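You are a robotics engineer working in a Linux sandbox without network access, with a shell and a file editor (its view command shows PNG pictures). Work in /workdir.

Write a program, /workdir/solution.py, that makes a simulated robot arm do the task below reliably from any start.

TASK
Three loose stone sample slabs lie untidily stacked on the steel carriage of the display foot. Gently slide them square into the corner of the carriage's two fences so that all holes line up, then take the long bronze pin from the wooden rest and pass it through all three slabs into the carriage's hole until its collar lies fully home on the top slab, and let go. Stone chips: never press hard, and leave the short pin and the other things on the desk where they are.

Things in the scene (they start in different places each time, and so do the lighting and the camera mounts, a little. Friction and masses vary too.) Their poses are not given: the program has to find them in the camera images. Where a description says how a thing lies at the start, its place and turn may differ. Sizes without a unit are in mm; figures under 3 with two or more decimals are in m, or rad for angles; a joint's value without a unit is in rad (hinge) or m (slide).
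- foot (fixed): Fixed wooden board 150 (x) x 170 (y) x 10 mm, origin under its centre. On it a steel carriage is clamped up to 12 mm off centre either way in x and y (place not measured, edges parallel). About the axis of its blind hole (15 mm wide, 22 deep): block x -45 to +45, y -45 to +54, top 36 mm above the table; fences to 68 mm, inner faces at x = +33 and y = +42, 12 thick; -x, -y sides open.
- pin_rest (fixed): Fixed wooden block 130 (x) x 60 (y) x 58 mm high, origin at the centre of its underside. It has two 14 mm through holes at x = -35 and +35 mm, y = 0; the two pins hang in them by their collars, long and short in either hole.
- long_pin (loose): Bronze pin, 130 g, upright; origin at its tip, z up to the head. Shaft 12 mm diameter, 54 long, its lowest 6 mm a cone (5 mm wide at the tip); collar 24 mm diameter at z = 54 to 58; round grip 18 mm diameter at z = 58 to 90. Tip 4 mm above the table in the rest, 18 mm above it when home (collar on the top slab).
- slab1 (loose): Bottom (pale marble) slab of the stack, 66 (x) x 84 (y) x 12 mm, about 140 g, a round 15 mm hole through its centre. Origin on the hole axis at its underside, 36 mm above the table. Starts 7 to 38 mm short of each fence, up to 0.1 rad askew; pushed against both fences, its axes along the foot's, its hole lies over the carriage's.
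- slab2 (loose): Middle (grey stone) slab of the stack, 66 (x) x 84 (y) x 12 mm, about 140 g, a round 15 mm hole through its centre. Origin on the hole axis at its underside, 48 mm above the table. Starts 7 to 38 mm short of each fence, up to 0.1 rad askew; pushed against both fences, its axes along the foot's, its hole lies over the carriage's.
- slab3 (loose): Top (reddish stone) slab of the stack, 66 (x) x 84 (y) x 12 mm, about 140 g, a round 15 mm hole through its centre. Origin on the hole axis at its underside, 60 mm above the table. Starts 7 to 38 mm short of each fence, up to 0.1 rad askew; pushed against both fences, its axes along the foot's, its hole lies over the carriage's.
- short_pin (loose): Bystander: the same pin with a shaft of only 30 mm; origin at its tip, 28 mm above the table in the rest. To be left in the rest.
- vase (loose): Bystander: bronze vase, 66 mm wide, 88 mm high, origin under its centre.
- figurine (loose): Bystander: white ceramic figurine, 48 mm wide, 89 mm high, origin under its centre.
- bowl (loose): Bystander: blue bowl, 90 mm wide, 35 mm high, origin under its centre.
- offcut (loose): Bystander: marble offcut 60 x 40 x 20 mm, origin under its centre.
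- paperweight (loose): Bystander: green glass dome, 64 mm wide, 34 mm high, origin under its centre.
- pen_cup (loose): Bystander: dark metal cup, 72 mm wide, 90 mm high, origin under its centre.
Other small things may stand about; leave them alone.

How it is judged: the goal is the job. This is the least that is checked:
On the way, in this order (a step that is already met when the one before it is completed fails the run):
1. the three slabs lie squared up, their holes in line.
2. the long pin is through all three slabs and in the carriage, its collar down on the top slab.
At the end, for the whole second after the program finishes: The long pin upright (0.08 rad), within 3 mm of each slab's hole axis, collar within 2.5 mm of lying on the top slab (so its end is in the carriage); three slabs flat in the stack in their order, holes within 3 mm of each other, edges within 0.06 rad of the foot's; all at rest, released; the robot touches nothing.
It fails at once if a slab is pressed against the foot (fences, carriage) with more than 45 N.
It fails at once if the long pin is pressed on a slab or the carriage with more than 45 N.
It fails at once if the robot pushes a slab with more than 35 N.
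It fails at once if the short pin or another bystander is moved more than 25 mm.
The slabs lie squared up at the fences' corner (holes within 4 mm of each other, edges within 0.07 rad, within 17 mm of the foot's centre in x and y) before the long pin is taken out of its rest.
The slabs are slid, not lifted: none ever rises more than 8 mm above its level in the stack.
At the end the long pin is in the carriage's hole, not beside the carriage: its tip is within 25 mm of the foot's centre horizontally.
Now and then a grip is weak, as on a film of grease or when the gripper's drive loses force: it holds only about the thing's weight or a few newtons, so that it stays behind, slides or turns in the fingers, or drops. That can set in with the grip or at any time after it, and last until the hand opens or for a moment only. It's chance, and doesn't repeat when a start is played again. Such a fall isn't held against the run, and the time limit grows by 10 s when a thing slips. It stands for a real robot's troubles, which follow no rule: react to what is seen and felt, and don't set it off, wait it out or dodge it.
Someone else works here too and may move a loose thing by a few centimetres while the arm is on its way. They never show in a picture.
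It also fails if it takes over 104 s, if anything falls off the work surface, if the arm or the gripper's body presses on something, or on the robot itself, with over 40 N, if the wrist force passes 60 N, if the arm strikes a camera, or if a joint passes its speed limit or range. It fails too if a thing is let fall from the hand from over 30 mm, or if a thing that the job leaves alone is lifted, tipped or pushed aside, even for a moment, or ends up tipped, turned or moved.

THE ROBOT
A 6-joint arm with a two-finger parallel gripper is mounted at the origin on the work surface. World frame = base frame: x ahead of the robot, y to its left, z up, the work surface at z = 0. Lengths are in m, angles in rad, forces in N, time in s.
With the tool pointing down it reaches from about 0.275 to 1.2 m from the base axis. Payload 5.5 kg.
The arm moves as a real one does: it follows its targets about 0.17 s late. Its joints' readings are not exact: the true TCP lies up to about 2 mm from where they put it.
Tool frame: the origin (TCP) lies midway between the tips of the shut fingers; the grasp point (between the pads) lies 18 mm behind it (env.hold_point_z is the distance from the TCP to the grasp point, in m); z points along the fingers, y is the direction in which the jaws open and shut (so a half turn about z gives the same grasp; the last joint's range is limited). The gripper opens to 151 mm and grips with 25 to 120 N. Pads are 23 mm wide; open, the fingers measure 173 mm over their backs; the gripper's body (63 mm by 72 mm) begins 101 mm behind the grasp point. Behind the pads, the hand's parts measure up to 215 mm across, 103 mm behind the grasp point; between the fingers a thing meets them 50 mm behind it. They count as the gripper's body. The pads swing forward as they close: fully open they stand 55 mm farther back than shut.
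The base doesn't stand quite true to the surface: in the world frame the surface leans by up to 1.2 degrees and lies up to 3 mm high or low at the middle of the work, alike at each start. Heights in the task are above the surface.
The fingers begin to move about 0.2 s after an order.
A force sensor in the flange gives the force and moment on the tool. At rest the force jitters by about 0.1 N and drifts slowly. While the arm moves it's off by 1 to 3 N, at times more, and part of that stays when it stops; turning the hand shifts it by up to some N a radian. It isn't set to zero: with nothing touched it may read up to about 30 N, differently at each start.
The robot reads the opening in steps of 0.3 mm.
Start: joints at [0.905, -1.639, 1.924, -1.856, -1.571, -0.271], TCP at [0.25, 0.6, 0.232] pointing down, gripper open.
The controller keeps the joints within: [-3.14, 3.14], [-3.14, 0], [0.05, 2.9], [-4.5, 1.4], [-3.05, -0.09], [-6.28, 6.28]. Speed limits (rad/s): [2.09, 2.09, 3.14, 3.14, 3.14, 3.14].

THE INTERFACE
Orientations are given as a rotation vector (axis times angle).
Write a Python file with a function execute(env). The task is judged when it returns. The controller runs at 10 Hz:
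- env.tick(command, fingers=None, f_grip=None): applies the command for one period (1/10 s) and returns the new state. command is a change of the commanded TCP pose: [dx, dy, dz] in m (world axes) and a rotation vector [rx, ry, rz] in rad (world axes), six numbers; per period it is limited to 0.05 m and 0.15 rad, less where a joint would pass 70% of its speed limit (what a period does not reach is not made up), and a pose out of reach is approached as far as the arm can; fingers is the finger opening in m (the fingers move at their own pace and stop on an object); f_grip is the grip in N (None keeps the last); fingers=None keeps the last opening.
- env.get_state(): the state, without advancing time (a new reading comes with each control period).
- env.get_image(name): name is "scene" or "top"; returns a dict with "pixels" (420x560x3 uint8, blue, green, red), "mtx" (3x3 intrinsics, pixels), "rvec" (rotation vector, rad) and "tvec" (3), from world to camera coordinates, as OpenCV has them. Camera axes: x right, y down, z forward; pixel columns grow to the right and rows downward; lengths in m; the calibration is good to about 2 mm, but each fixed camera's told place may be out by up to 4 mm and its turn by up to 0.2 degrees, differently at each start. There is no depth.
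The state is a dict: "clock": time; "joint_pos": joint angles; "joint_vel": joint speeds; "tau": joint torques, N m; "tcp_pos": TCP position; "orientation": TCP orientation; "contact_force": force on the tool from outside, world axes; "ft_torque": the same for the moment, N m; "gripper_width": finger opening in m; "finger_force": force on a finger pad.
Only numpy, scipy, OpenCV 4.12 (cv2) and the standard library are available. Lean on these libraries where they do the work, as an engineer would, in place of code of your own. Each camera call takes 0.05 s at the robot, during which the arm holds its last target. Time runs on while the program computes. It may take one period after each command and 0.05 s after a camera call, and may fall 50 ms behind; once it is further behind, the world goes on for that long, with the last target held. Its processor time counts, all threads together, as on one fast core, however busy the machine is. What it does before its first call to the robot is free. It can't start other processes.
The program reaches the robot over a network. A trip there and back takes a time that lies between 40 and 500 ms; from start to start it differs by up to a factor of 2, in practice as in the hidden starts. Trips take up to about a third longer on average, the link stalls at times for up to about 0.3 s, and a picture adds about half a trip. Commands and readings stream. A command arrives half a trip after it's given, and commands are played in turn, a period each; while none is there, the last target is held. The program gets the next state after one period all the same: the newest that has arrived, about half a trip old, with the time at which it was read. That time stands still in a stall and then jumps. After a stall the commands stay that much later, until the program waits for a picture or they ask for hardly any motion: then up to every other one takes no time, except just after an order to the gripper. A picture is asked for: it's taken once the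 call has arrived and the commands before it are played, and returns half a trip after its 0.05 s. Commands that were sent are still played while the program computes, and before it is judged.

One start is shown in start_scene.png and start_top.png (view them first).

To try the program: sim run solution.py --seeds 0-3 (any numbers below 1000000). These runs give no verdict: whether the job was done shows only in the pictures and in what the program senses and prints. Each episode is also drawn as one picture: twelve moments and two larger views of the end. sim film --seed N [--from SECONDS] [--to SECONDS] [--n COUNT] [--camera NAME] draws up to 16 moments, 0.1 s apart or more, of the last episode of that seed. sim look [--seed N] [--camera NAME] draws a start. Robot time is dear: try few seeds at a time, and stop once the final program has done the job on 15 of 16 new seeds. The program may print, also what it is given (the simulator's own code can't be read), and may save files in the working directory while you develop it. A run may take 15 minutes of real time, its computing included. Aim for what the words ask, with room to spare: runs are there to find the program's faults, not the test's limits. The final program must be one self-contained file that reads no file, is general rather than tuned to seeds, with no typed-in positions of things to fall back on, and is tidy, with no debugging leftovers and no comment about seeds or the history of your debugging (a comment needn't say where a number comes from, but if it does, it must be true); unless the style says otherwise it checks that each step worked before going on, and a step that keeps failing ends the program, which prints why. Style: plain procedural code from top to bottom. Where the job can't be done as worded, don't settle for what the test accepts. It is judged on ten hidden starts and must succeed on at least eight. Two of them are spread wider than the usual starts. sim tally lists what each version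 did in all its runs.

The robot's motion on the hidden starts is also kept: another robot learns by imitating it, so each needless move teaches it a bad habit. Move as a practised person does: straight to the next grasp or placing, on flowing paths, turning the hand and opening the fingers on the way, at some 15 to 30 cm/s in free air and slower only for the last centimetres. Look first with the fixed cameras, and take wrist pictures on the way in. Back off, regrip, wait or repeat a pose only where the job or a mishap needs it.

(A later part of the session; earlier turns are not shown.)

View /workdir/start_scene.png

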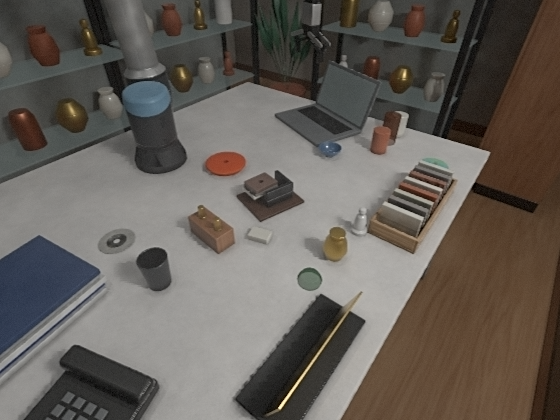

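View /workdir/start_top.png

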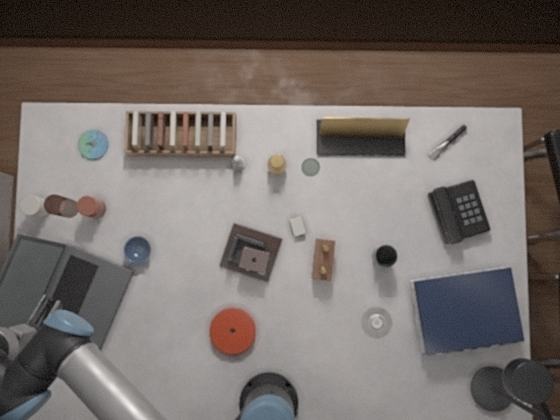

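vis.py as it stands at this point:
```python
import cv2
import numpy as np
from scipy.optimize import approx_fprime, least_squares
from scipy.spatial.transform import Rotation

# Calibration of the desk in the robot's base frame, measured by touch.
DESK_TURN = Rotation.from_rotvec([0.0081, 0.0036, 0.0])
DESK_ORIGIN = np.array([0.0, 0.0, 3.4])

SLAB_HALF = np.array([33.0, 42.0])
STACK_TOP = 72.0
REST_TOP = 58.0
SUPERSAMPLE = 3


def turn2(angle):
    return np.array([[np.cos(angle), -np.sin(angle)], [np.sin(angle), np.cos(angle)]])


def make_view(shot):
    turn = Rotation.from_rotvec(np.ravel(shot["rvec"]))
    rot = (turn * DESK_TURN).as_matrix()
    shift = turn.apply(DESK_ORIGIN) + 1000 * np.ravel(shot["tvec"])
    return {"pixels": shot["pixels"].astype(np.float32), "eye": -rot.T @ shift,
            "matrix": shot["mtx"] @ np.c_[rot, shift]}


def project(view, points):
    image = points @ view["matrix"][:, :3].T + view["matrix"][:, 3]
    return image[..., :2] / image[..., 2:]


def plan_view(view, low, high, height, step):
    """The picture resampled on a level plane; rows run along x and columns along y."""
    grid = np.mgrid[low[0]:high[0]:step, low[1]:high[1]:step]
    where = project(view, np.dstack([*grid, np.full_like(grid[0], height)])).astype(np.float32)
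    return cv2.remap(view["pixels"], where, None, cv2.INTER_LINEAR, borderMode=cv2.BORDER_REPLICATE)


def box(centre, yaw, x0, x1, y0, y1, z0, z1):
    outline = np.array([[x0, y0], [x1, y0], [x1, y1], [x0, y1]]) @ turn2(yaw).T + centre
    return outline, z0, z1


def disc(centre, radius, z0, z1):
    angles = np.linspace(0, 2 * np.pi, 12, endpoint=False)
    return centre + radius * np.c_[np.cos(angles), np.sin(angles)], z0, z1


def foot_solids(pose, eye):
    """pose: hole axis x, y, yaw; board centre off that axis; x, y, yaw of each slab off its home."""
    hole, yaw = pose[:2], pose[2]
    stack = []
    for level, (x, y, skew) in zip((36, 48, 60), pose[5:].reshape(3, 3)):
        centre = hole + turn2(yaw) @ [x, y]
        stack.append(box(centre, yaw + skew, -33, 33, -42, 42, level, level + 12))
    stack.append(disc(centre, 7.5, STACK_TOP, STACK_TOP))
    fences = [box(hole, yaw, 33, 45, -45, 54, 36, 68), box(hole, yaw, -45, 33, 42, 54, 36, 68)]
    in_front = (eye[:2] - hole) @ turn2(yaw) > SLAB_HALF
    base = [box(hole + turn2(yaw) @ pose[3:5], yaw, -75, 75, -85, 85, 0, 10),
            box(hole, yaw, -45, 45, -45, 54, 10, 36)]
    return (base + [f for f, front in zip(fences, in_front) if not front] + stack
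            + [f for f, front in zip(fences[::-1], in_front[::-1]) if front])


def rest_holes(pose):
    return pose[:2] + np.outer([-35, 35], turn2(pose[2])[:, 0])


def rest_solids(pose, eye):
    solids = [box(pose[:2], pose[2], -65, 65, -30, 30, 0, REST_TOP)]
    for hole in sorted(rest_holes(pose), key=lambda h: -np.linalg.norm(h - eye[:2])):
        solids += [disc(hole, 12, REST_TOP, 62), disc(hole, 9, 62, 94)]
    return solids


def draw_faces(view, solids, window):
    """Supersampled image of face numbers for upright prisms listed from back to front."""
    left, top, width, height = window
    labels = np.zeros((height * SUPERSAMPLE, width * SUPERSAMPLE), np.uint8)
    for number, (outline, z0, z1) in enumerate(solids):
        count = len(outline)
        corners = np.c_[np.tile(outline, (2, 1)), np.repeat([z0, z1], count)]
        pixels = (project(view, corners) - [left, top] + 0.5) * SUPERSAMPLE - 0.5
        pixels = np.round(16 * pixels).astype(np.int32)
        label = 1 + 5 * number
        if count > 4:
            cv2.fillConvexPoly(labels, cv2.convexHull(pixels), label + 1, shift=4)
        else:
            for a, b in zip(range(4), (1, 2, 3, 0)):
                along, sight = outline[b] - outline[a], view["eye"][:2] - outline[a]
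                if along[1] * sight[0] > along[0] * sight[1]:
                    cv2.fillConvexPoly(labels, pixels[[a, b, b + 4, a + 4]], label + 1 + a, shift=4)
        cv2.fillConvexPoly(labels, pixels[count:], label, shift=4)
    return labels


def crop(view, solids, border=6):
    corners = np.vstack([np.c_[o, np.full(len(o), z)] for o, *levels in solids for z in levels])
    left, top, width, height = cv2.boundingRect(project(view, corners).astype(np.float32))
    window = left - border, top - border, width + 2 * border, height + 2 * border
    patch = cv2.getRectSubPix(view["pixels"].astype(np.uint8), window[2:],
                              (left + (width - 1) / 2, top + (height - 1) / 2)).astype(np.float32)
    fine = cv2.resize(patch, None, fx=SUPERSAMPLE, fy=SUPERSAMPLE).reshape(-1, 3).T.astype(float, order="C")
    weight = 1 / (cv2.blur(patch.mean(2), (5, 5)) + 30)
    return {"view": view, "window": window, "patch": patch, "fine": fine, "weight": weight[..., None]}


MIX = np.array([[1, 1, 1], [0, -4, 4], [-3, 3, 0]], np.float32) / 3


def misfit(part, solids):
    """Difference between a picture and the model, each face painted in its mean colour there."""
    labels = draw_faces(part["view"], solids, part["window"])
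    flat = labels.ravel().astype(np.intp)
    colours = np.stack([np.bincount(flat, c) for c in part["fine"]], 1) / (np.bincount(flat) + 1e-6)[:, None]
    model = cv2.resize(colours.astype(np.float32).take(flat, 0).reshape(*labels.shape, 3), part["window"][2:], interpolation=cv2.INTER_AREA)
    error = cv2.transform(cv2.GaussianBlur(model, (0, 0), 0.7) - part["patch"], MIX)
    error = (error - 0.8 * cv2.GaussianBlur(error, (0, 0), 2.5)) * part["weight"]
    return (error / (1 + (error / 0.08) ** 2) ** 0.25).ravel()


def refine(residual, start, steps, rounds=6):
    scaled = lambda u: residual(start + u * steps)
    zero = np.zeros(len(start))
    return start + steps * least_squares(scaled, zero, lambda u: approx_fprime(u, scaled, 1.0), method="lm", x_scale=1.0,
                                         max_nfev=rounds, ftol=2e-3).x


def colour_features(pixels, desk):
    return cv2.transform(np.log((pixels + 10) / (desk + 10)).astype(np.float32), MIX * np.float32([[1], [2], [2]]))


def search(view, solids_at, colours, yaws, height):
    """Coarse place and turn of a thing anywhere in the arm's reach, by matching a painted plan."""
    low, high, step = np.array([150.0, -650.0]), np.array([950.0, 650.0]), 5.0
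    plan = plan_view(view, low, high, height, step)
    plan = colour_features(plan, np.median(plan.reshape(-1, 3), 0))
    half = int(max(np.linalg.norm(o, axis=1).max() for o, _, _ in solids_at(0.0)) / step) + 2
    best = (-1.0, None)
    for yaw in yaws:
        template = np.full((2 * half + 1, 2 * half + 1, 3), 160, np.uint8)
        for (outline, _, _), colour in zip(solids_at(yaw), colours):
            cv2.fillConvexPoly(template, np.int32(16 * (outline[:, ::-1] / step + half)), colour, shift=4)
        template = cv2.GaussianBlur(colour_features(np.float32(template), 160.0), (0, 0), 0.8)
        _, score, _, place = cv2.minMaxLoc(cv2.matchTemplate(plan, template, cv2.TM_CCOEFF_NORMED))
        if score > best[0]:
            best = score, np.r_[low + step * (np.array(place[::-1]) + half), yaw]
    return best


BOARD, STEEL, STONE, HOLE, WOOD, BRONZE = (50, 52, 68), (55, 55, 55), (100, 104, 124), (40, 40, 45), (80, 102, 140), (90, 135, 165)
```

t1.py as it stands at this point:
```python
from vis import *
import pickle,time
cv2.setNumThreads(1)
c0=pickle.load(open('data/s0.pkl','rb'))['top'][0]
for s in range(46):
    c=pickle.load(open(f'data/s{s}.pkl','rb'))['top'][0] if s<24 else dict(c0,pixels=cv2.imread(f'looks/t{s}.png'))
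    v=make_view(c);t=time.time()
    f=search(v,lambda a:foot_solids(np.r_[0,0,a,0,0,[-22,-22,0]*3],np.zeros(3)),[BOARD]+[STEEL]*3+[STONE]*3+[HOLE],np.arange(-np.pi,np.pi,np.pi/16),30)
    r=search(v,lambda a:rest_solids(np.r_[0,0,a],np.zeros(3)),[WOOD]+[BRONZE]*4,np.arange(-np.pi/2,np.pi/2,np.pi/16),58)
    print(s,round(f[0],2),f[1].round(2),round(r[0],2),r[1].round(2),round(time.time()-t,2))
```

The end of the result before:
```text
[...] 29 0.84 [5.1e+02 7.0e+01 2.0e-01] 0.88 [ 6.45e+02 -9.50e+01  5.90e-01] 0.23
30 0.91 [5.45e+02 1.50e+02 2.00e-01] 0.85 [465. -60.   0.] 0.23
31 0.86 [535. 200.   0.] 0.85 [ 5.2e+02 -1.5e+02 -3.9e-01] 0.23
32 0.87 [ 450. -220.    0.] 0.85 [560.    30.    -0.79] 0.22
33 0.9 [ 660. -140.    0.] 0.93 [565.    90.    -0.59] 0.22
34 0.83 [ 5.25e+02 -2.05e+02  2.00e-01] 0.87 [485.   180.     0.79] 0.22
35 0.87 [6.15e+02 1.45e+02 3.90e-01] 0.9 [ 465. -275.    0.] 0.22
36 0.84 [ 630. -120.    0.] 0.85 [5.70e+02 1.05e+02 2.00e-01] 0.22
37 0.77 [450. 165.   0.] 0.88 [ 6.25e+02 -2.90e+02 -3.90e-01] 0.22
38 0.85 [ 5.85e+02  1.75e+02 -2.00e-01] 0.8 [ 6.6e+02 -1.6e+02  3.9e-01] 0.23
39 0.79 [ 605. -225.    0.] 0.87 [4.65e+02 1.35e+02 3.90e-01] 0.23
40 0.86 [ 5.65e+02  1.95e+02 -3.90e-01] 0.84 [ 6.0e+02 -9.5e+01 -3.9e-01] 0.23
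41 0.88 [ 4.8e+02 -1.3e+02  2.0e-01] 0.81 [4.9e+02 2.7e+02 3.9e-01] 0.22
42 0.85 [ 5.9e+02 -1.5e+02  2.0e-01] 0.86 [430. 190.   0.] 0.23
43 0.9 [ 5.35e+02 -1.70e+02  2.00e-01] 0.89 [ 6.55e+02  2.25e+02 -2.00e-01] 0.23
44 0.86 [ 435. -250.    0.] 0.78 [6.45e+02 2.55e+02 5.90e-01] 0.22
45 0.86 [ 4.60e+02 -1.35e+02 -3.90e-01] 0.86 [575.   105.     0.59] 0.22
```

```bash
cd /workdir; python3 - <<'E'
s=open('vis.py').read()
a=s.index('def foot_solids');b=s.index('    stack.append(disc')
s=s[:a]+'''def foot_solids(pose, eye):
    """pose: the board's x, y, yaw; then, in the board's frame, the hole's x, y and each slab's x, y, yaw."""
    board, yaw = pose[:2], pose[2]
    hole = board + turn2(yaw) @ pose[3:5]
    stack = []
    for level, (x, y, skew) in zip((36, 48, 60), pose[5:].reshape(3, 3)):
        centre = board + turn2(yaw) @ [x, y]
        stack.append(box(centre, yaw + skew, -33, 33, -42, 42, level, level + 12))
'''+s[b:]
s=s.replace('box(hole + turn2(yaw) @ pose[3:5], yaw, -75','box(board, yaw, -75')
s+='''

def fit(parts, solids_of, state, moves, reach=0, rounds=5):
    """Improves state = [pose..., shift of the scene camera's picture] along the given rows of moves."""
    def residual(u):
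        trial = state + u @ moves
        pieces = []
        for part in parts:
            pose = trial[:-2].copy()
            if part["view"]["name"] == "scene":
                pose[:2] += trial[-2:]
            pieces.append(misfit(part, solids_of(pose, part["view"]["eye"])))
        return np.concatenate(pieces + [0.01 * u])

    if reach:
        grid = np.mgrid[-reach:reach + 1, -reach:reach + 1].reshape(2, -1).T
        return state + min(grid, key=lambda u: np.sum(residual(u) ** 2)) @ moves
    return state + least_squares(residual, np.zeros(len(moves)), lambda u: approx_fprime(u - 0, residual, 1.0),
                                 method="lm", x_scale=1.0, max_nfev=rounds, ftol=2e-3).x @ moves


def survey(views):
    score, coarse = search(views[0], lambda a: foot_solids(np.r_[0, 0, a, 0, 0, [-22, -22, 0] * 3], np.zeros(3)),
                           [BOARD] + [STEEL] * 3 + [STONE] * 3 + [HOLE], np.arange(-np.pi, np.pi, np.pi / 16), 20)
    state = np.r_[coarse, 0, 0, [-22, -22, 0] * 3, 0, 0]
    parts = [crop(v, foot_solids(state[:-2], v["eye"]), 7) for v in views]
    unit = np.diag([1, 1, 0.012, 1, 1] + [1, 1, 0.025] * 3 + [1, 1])
    stack = unit[5:8] + unit[8:11] + unit[11:14]
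    state = fit(parts[:1], foot_solids, state, 7 * stack[:2], reach=3)
    state = fit(parts[:1], foot_solids, state, np.r_[unit[:3], stack])
    state = fit(parts[1:], foot_solids, state, 6 * unit[14:], reach=2)
    state = fit(parts[1:], foot_solids, state, unit[14:])
    state = fit(parts, foot_solids, state, 5 * unit[3:5], reach=2)
    state = fit(parts, foot_solids, state, unit)
    foot = state
    score, coarse = search(views[0], lambda a: rest_solids(np.r_[0, 0, a], np.zeros(3)),
                           [WOOD] + [BRONZE] * 4, np.arange(-np.pi / 2, np.pi / 2, np.pi / 16), REST_TOP)
    state = np.r_[coarse, foot[-2:]]
    parts = [crop(v, rest_solids(state[:-2], v["eye"]), 7) for v in views]
    unit = np.diag([1, 1, 0.02, 1, 1])
    state = fit(parts[:1], rest_solids, state, unit[:3])
    state = fit(parts, rest_solids, state, unit)
    return foot, state
'''
s=s.replace('def make_view(shot):','def make_view(shot, name):').replace('return {"pixels"','return {"name": name, "pixels"')
open('vis.py','w').write(s)
E
cat > t2.py <<'E'
from vis import *
import pickle,time
cv2.setNumThreads(1);np.set_printoptions(precision=2,suppress=True,linewidth=200)
def ov(v,sol,pose,sh):
    p=pose.copy()
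    if v['name']=='scene':p[:2]+=sh
    so=sol(p,v['eye']);c=crop(v,so,4);L=draw_faces(v,so,c['window'])
    im=cv2.resize(c['patch'],None,fx=6,fy=6,interpolation=cv2.INTER_CUBIC);im=(255*(im.clip(0,255)/255)**.7).astype(np.uint8)
    L=cv2.resize(L,None,fx=2,fy=2,interpolation=cv2.INTER_NEAREST)
    e=(L!=np.roll(L,1,0))|(L!=np.roll(L,1,1));im[e]=im[e]*.4+np.array([0,150,0])
    return cv2.resize(im,(320,300),interpolation=cv2.INTER_AREA)
O=[]
for s in range(24):
    d=pickle.load(open(f'data/s{s}.pkl','rb'));vs=[make_view(d[n][0],n) for n in('top','scene')]
    t=time.process_time();f,r=survey(vs);t=time.process_time()-t
    parts=[crop(v,foot_solids(f[:-2],v['eye']),7) for v in vs]
    h=[fit([p],foot_solids,f,np.diag([1,1,0.012,1,1]+[0]*11)[:5])-f for p in parts]
    print(s,f[:5],(f[5:14].reshape(3,3)-np.r_[f[3:5],0]).ravel(),'sh',f[-2:],r[-2:]-f[-2:],'dh',(h[0]-h[1])[3:5],(h[0]-h[1])[2].round(3),round(t,2))
    O.append(np.hstack([ov(v,foot_solids,f[:-2],f[-2:]) for v in vs]+[ov(vs[1],rest_solids,r[:-2],r[-2:])]))
for k in range(2):cv2.imwrite(f'z{k}.png',np.vstack([np.hstack(O[i:i+2]) for i in range(12*k,12*k+12,2)]))
E
OMP_NUM_THREADS=1 python3 t2.py
```

View /workdir/z1.png

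```text
0 [ 460.35 -159.98   -0.34   10.38    8.45] [-27.35 -27.98   0.07 -37.65 -26.24   0.05 -30.56 -34.05   0.03] sh [-9.82  0.64] [0.99 3.39] dh [-0.01 -0.65] 0.005 0.89
1 [609.78 122.64   0.33 -12.39   5.26] [-11.92 -27.24  -0.06 -12.24 -25.84   0.01  -9.64 -24.52  -0.01] sh [  6.51 -11.2 ] [-0.85  1.06] dh [0.64 1.94] -0.009 0.79
2 [ 522.9  -208.11   -0.04    8.83    1.65] [-33.32 -22.82  -0.01 -28.88 -28.11  -0.07 -31.36 -24.94  -0.09] sh [-2.87  0.27] [-5.2   3.24] dh [ 1.37 -0.23] 0.011 0.85
3 [ 583.28 -113.81    0.19   11.43    1.6 ] [-31.33 -21.21   0.04 -34.81 -18.68   0.05 -31.08 -21.73  -0.06] sh [1.11 2.15] [0. 0.] dh [0.59 1.17] 0.001 0.82
4 [ 499.49 -109.92    0.28    6.53   10.09] [-29.2  -35.64   0.02 -30.01 -33.46   0.09 -28.02 -31.92   0.03] sh [-0.22  2.98] [-3.21  1.05] dh [-0.67  0.3 ] -0.003 0.87
5 [548.46  70.82  -0.15   9.17   3.56] [-36.46 -27.48   0.07 -28.65 -23.94   0.12 -31.48 -25.81   0.07] sh [ 2.29 -2.11] [-0.64 -0.95] dh [2.06 0.6 ] 0.0 0.82
6 [ 579.65 -143.45   -0.08  -10.74  -11.56] [-15.57 -14.03   0.06 -11.93 -13.48   0.03 -11.22  -9.71  -0.07] sh [2.65 2.79] [-1.59  2.04] dh [-1.04  1.88] 0.003 0.82
7 [515.59 124.47  -0.18   1.18  -5.02] [-20.01 -17.06   0.02 -16.73 -11.83   0.04 -18.99 -15.82   0.01] sh [-1.31  1.79] [-0.04  2.42] dh [-0.84  0.19] 0.005 0.78
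8 [ 604.8  -177.24    0.33   -4.85    0.76] [-23.1  -19.63   0.02 -13.96 -24.98  -0.07 -16.89 -21.42  -0.09] sh [ 8.4  -5.96] [-0.81 -1.44] dh [-1.36 -1.37] -0.002 0.88
9 [588.53 224.61   0.2   -1.98  -0.98] [-24.38 -24.73   0.09 -13.33 -20.77   0.04 -18.07 -21.7    0.08] sh [-8.87  3.61] [ 1.41 -2.95] dh [0.82 1.44] -0.002 0.78
10 [ 650.05 -204.94   -0.3    -0.08    1.57] [-27.1  -23.67  -0.04 -17.36 -24.33  -0.04 -20.23 -25.08  -0.05] sh [2.52 1.77] [-0.36  0.96] dh [-0.87 -0.11] 0.003 0.84
11 [ 417.81 -286.22   -0.33    0.47   -3.92] [-26.66 -18.08  -0.07 -18.48 -16.41   0.06 -21.89 -15.95   0.  ] sh [ 3.68 -2.16] [-0.76 -1.12] dh [-0.89 -0.4 ] 0.004 0.82
12 [525.2  205.57  -0.22   7.5  -11.01] [-27.99 -16.95  -0.01 -25.89 -11.14   0.05 -29.23 -11.68   0.08] sh [  6.5  -11.86] [-2.    4.25] dh [2.04 4.57] 0.009 0.75
13 [412.55 295.25  -0.16   8.38  -5.12] [-37.19 -15.79   0.08 -34.23 -12.73   0.23 -30.33 -16.92   0.1 ] sh [ 0.79 -5.15] [-3.66  2.09] dh [2.54 0.46] 0.002 0.73
14 [647.05  90.99   0.26   2.42   2.87] [-24.36 -24.96  -0.05 -20.25 -24.26   0.02 -21.6  -27.24   0.01] sh [-0.06  0.37] [ 0.31 -1.8 ] dh [-0.21  1.01] -0.001 0.74
15 [ 485.29 -208.55   -0.32    7.98    5.89] [-28.75 -27.04  -0.03 -26.44 -30.95  -0.12 -29.92 -29.39  -0.01] sh [ 8.1  -6.52] [-5.04  3.27] dh [ 3.53 -1.09] 0.01 0.85
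16 [466.89 -70.94   0.11  -9.29 -12.31] [-17.7  -10.71   0.   -10.13 -11.04  -0.07 -12.63 -11.22  -0.09] sh [8.36 5.55] [0. 0.] dh [ 1.23 -1.06] 0.004 0.74
17 [ 483.89 -227.5    -0.11   -9.6    -1.47] [ -8.26 -21.48  -0.    -9.43 -20.09   0.08 -10.49 -17.39   0.01] sh [ 7.91 -7.18] [-0.43  0.5 ] dh [2.4  1.53] 0.0 0.82
18 [626.56 183.18  -0.29  -9.74  -6.7 ] [-15.35 -12.51   0.1   -8.45 -10.14   0.05 -10.94 -18.37   0.05] sh [ 6.13 -3.8 ] [-1.23 -0.64] dh [0.59 1.07] -0.001 0.79
19 [418.68 204.96  -0.3    3.76   7.63] [-31.97 -31.73   0.09 -20.11 -28.46  -0.01 -24.58 -35.29   0.06] sh [ 0.76 -2.14] [ 0.83 -2.39] dh [ 0.71 -0.77] 0.014 0.75
20 [574.84 -65.2   -0.13  -4.62   1.94] [-22.71 -26.19   0.01 -13.2  -26.22  -0.01 -16.33 -26.9    0.05] sh [4.31 0.8 ] [-0.83 -1.29] dh [-0.16 -0.12] 0.003 0.72
21 [ 607.07 -268.02   -0.29    6.48   -5.69] [-26.72 -13.33   0.1  -19.82 -18.01   0.06 -25.31 -16.35  -0.02] sh [-6.73 -4.68] [-0.42  4.82] dh [0. 0.] 0.0 0.83
22 [452.01  86.16  -0.29   2.5  -11.45] [-19.81  -7.88   0.03 -21.28 -11.13   0.14 -21.89  -8.77   0.06] sh [-0.98  1.11] [0.16 0.51] dh [-1.48  1.38] -0.005 0.7
23 [ 635.05 -163.03    0.02    0.2    -7.01] [-27.52 -16.22   0.   -18.16 -20.75   0.04 -20.25 -14.75   0.1 ] sh [0.43 2.83] [ 0.1  -2.79] dh [0.15 0.36] 0.003 0.72
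```

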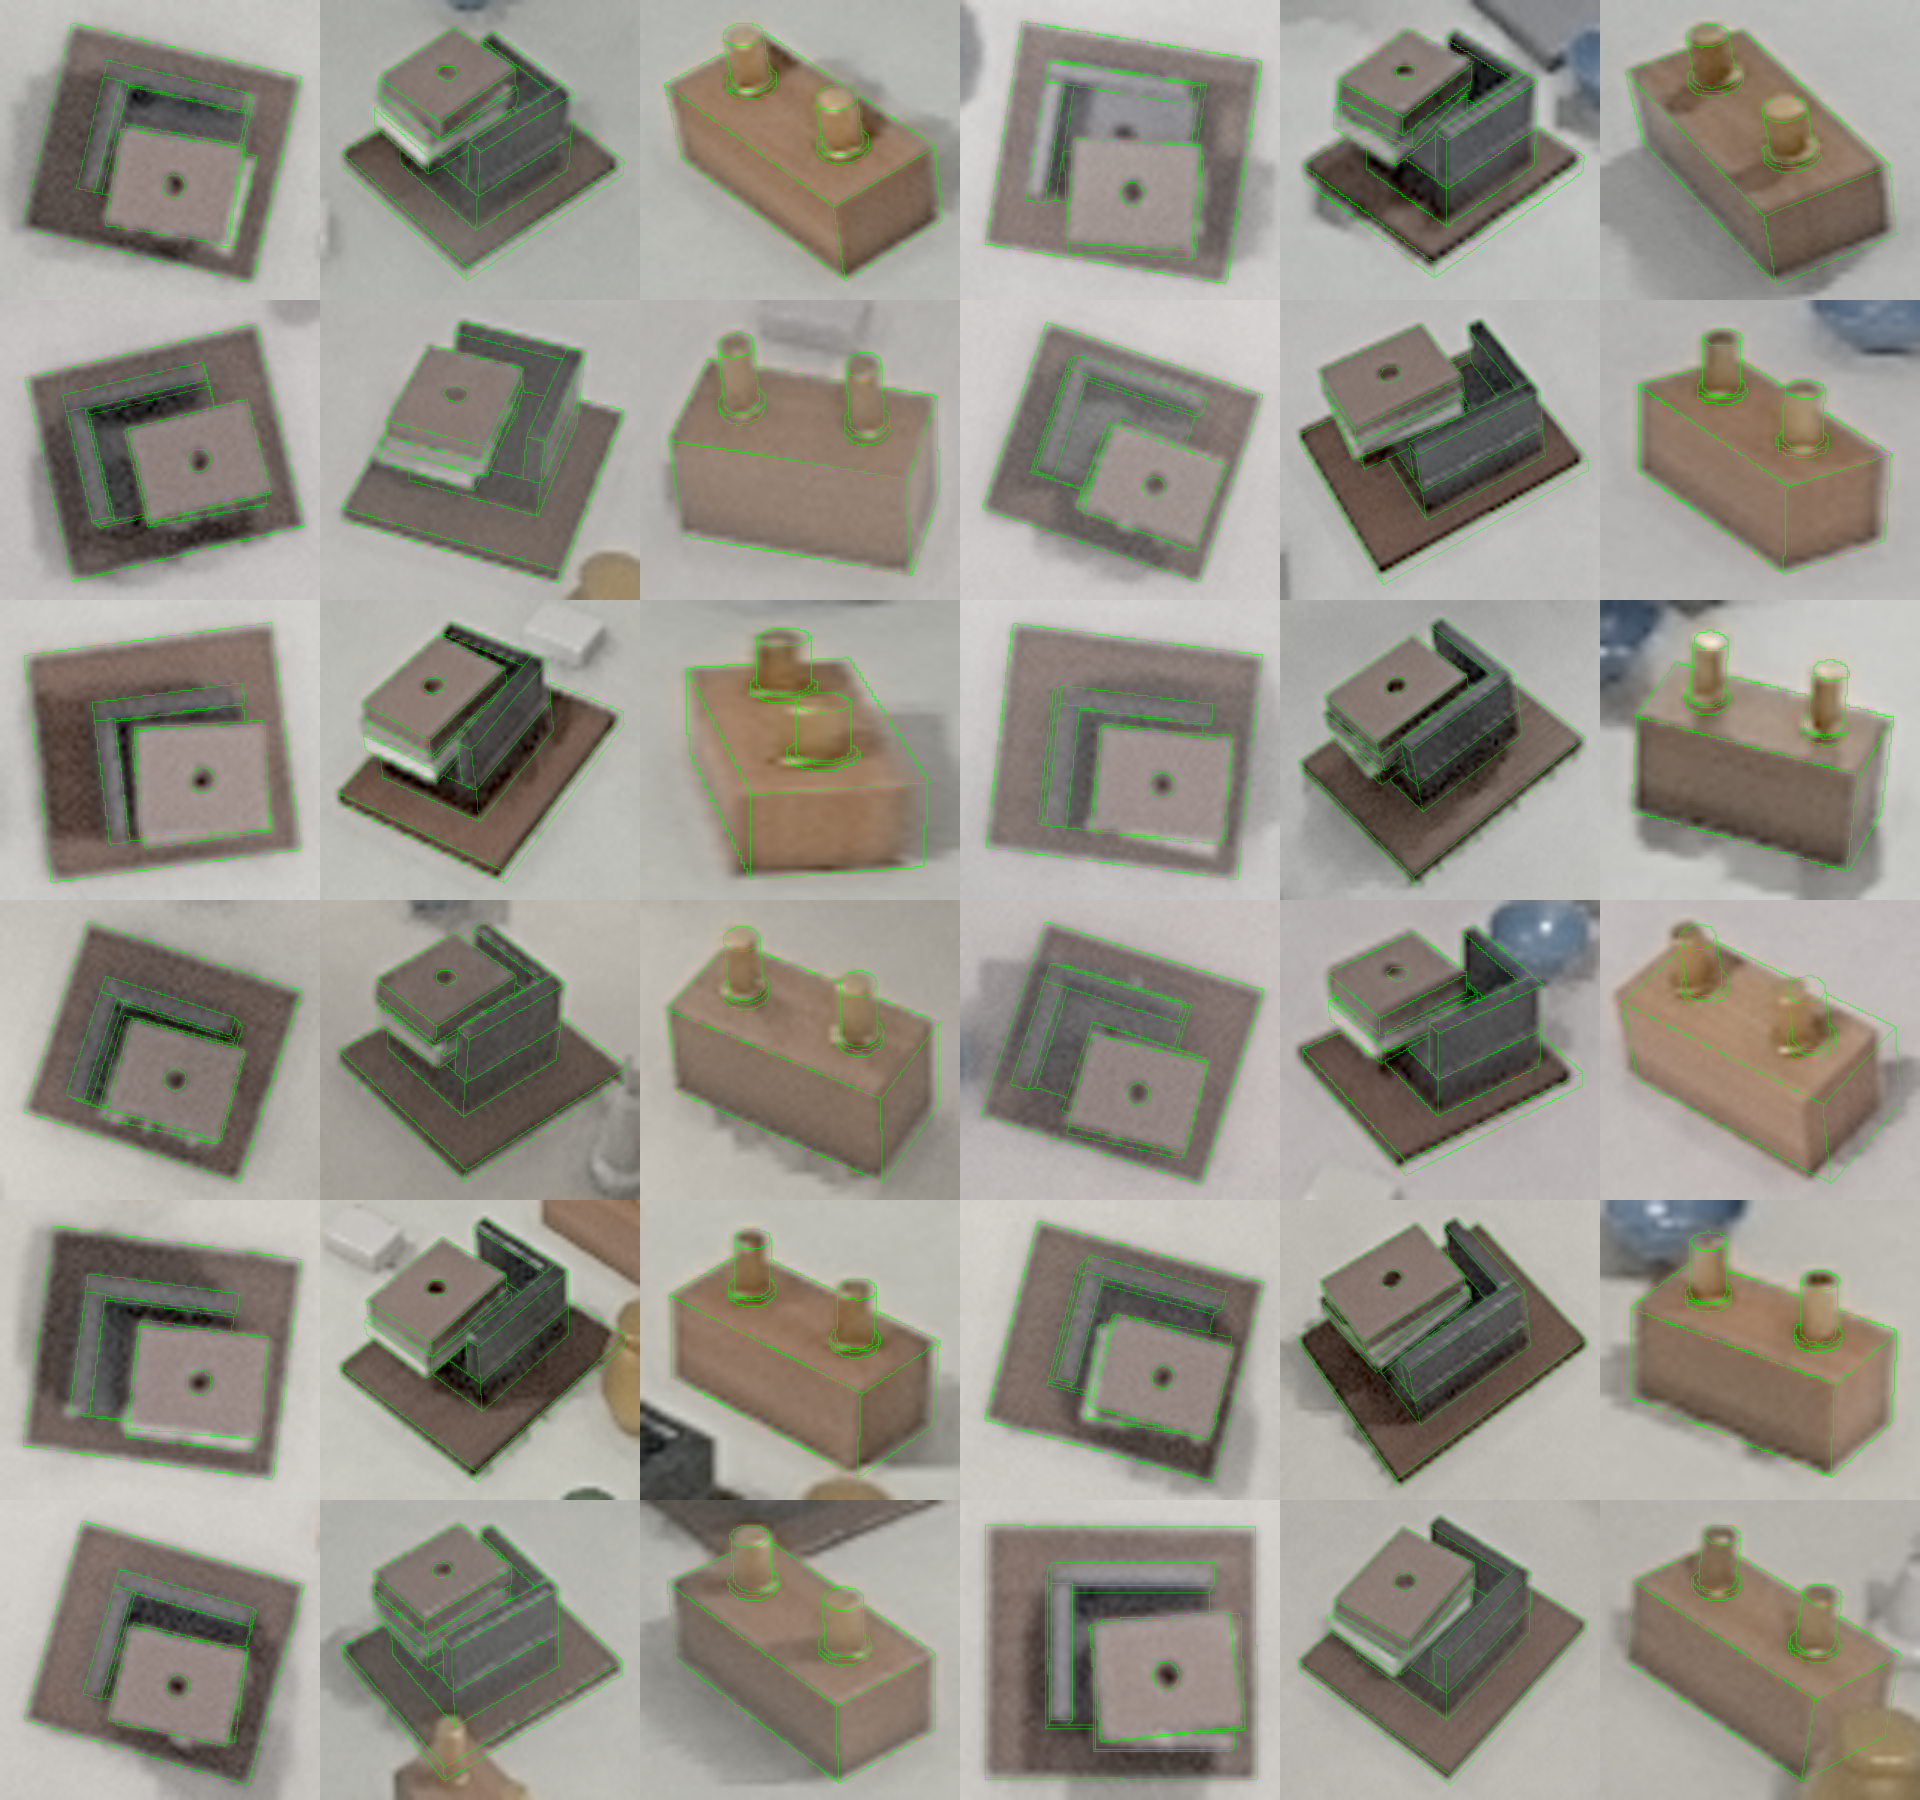

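```bash
cd /workdir; python3 - <<'E'
s=open('vis.py').read()
s=s.replace('def misfit(part, solids):','def misfit(part, solids, rough):')
s=s.replace('''    flat = labels.ravel()''','''    if rough:
        labels = (labels + 4) // 5
    flat = labels.ravel()''')
s=s.replace('''    error = (error - 0.8 * cv2.GaussianBlur(error, (0, 0), 2.5)) * part["weight"]
    return (error / (1 + (error / 0.08) ** 2) ** 0.25).ravel()
''','''    if rough:
        return (cv2.GaussianBlur(error, (0, 0), 1.5) * part["weight"])[::2, ::2].ravel()
    return ((error - 0.8 * cv2.GaussianBlur(error, (0, 0), 2.5)) * part["weight"]).ravel()
''')
a=s.index('def refine');b=s.index('def colour_features');s=s[:a]+s[b:]
s=s.replace('reach=0, rounds=5','rough=False, reach=0').replace('part["view"]["eye"])))','part["view"]["eye"]), rough))')
a=s.index('    return state + least_sq');b=s.index('def survey')
s=s[:a]+'''    best = least_squares(residual, np.zeros(len(moves)), lambda u: approx_fprime(u - 0.5, residual, 1.0),
                         method="lm", x_scale=1.0, max_nfev=10, ftol=1e-3)
    return state + best.x @ moves


'''+s[b:]
s=s.replace('''    state = fit(parts[:1], foot_solids, state, 7 * stack[:2], reach=3)
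    state = fit(parts[:1], foot_solids, state, np.r_[unit[:3], stack])
    state = fit(parts[1:], foot_solids, state, 6 * unit[14:], reach=2)
    state = fit(parts[1:], foot_solids, state, unit[14:])
''','''    state = fit(parts[:1], foot_solids, state, 8 * stack[:2], rough=True, reach=2)
    state = fit(parts[:1], foot_solids, state, 1.5 * np.r_[unit[:3], stack], rough=True)
    state = fit(parts[1:], foot_solids, state, 2 * unit[14:], rough=True)
    state = fit(parts, foot_solids, state, np.r_[unit[:3], stack, unit[14:]])
''').replace('''    state = fit(parts[:1], rest_solids, state, unit[:3])
''','''    state = fit(parts, rest_solids, state, 2 * unit, rough=True)
''')
open('vis.py','w').write(s)
E
OMP_NUM_THREADS=1 python3 t2.py
```

View /workdir/z1.png

```text
0 [ 459.84 -160.59   -0.34   10.78    9.39] [-37.8  -28.31   0.1  -35.05 -27.36  -0.   -30.45 -34.2    0.04] sh [-9.58  0.73] [ 10.05 -14.38] dh [-0.84 -0.92] 0.009 1.27
1 [609.07 122.11   0.31 -11.19   4.72] [-13.49 -27.12  -0.03  -8.75 -25.01  -0.01  -8.25 -23.78   0.01] sh [  5.16 -11.62] [0.35 2.06] dh [-1.36  2.31] 0.0 1.01
2 [ 521.71 -209.25   -0.05   12.79    1.83] [-33.07 -21.27  -0.03 -27.86 -29.26  -0.04 -31.04 -24.31  -0.08] sh [-6.31  1.12] [ 6.3  17.96] dh [-1.73 -3.97] 0.003 1.0
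3 [ 582.17 -114.08    0.18   11.9     1.01] [-35.48 -20.11   0.05 -43.01 -16.59   0.11 -29.76 -20.55  -0.04] sh [0.34 1.9 ] [13.14  3.28] dh [-1.44  1.47] -0.001 1.21
4 [ 499.21 -110.23    0.28    6.77   10.1 ] [-34.31 -35.7    0.04 -31.81 -33.15   0.06 -27.31 -31.45   0.04] sh [-0.39  3.4 ] [-3.01  0.95] dh [-0.91  0.28] -0.0 1.09
5 [546.83  70.42  -0.16  14.17   2.83] [-38.76 -26.94   0.13 -39.59 -23.85   0.1  -33.18 -24.45   0.08] sh [-1.01 -0.88] [ 3.89 -3.3 ] dh [-2.68 -1.01] -0.003 1.06
6 [ 578.79 -144.42   -0.08   -8.59   -9.  ] [-15.65 -14.49   0.1  -11.59 -12.38   0.02 -10.89  -9.53  -0.06] sh [0.87 1.62] [-0.02  3.22] dh [-1.38 -0.96] -0.001 1.13
7 [515.27 124.12  -0.2    1.13  -3.97] [-16.13 -19.23   0.02 -18.81 -13.62   0.1  -19.18 -16.43   0.01] sh [-0.69  1.53] [0.6  3.29] dh [-0.96 -1.15] 0.004 1.0
8 [ 604.38 -177.65    0.32   -5.34    0.73] [-22.55 -20.34   0.01 -13.57 -25.52  -0.05 -14.48 -22.29  -0.1 ] sh [ 7.66 -5.93] [ 0.42 -1.44] dh [-3.11 -0.72] -0.008 1.2
9 [588.33 224.28   0.19  -2.02  -1.31] [-23.78 -24.97   0.12 -13.38 -17.69   0.07 -17.9  -21.52   0.09] sh [-8.3   4.42] [ 0.53 -3.57] dh [1.25 1.23] -0.009 1.18
10 [ 649.51 -205.74   -0.31    0.4     3.86] [-27.89 -25.86  -0.   -16.51 -27.44  -0.04 -20.13 -25.57  -0.04] sh [2.57 1.29] [ 1.57 -1.05] dh [-1.26 -0.43] -0.001 1.32
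11 [ 416.78 -286.62   -0.33    1.98   -2.99] [-27.22 -18.28  -0.06 -20.24 -17.78   0.08 -21.29 -15.38   0.02] sh [ 2.55 -1.96] [ 0.26 -1.2 ] dh [-1.79  0.37] 0.002 1.02
12 [524.71 204.68  -0.23   9.49 -14.05] [-33.32 -12.02  -0.01 -32.44  -7.34  -0.03 -28.8   -7.77   0.09] sh [ 3.61 -9.46] [0.66 1.51] dh [0.26 0.16] -0.003 0.97
13 [411.14 294.34  -0.17  13.1   -3.3 ] [-36.08 -14.8    0.08 -30.52  -7.8    0.06 -29.62 -16.24   0.09] sh [-4.72 -6.72] [0.41 4.64] dh [-1.   -0.95] -0.003 0.93
14 [646.92  90.47   0.26   2.07   2.88] [-25.41 -25.29  -0.02 -23.6  -24.73   0.1  -20.77 -26.57   0.  ] sh [0.17 1.37] [ 0.65 -2.48] dh [-0.08  0.13] 0.001 1.02
15 [ 483.97 -208.69   -0.32   14.21    7.05] [-25.28 -29.42  -0.09 -31.54 -30.65   0.07 -30.74 -29.69  -0.02] sh [ 1.66 -4.6 ] [1.02 1.28] dh [-0.21  0.62] 0.0 1.12
16 [465.64 -72.29   0.1   -7.39 -10.42] [-17.33 -11.58  -0.01 -12.3  -18.1   -0.09 -10.24 -11.08  -0.09] sh [6.06 4.32] [-0.69 -1.76] dh [-0.6  -0.81] -0.008 1.19
17 [ 483.34 -228.01   -0.11   -9.66   -0.87] [ -6.1  -21.28  -0.02 -13.14 -18.58   0.1   -8.34 -16.74   0.04] sh [ 7.25 -7.86] [-1.2   3.12] dh [0.94 0.03] -0.002 1.13
18 [625.81 182.31  -0.29  -8.92  -4.28] [-16.22 -13.18   0.01  -9.55 -24.21   0.04 -10.27 -19.78   0.05] sh [ 4.92 -4.66] [-1.16  0.45] dh [-0.01 -0.01] -0.0 1.15
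19 [417.91 204.67  -0.31  13.63   8.06] [-37.35 -30.25   0.06 -34.59 -29.68  -0.01 -31.64 -34.22   0.04] sh [-7.88 -0.98] [  4.88 -32.27] dh [-1.35 -2.05] 0.004 1.07
20 [573.81 -66.21  -0.14  -2.77   3.74] [-22.8  -26.03   0.02 -15.71 -25.83  -0.03 -15.15 -27.55   0.05] sh [2.93 1.23] [ 0.23 -1.88] dh [-3.3  -1.99] 0.006 1.14
21 [ 607.17 -268.2    -0.29    6.11   -6.15] [-30.73 -14.77   0.1  -20.96 -13.91   0.09 -24.88 -14.76  -0.01] sh [-6.59 -5.34] [8.46 7.82] dh [-0.53  0.28] -0.001 1.17
22 [451.47  85.61  -0.29   2.64 -10.53] [-36.7   -6.61   0.05 -17.76 -17.26   0.04 -21.53  -9.06   0.06] sh [-0.59  0.89] [-26.54  22.09] dh [-3.44  1.81] -0.004 1.28
23 [ 634.56 -163.84    0.01    0.62   -5.47] [-26.14 -18.32   0.02 -11.39 -22.06  -0.09 -18.7  -15.68   0.09] sh [-1.  2.] [ 8.21 -5.21] dh [0.01 0.02] 0.0 1.04
```

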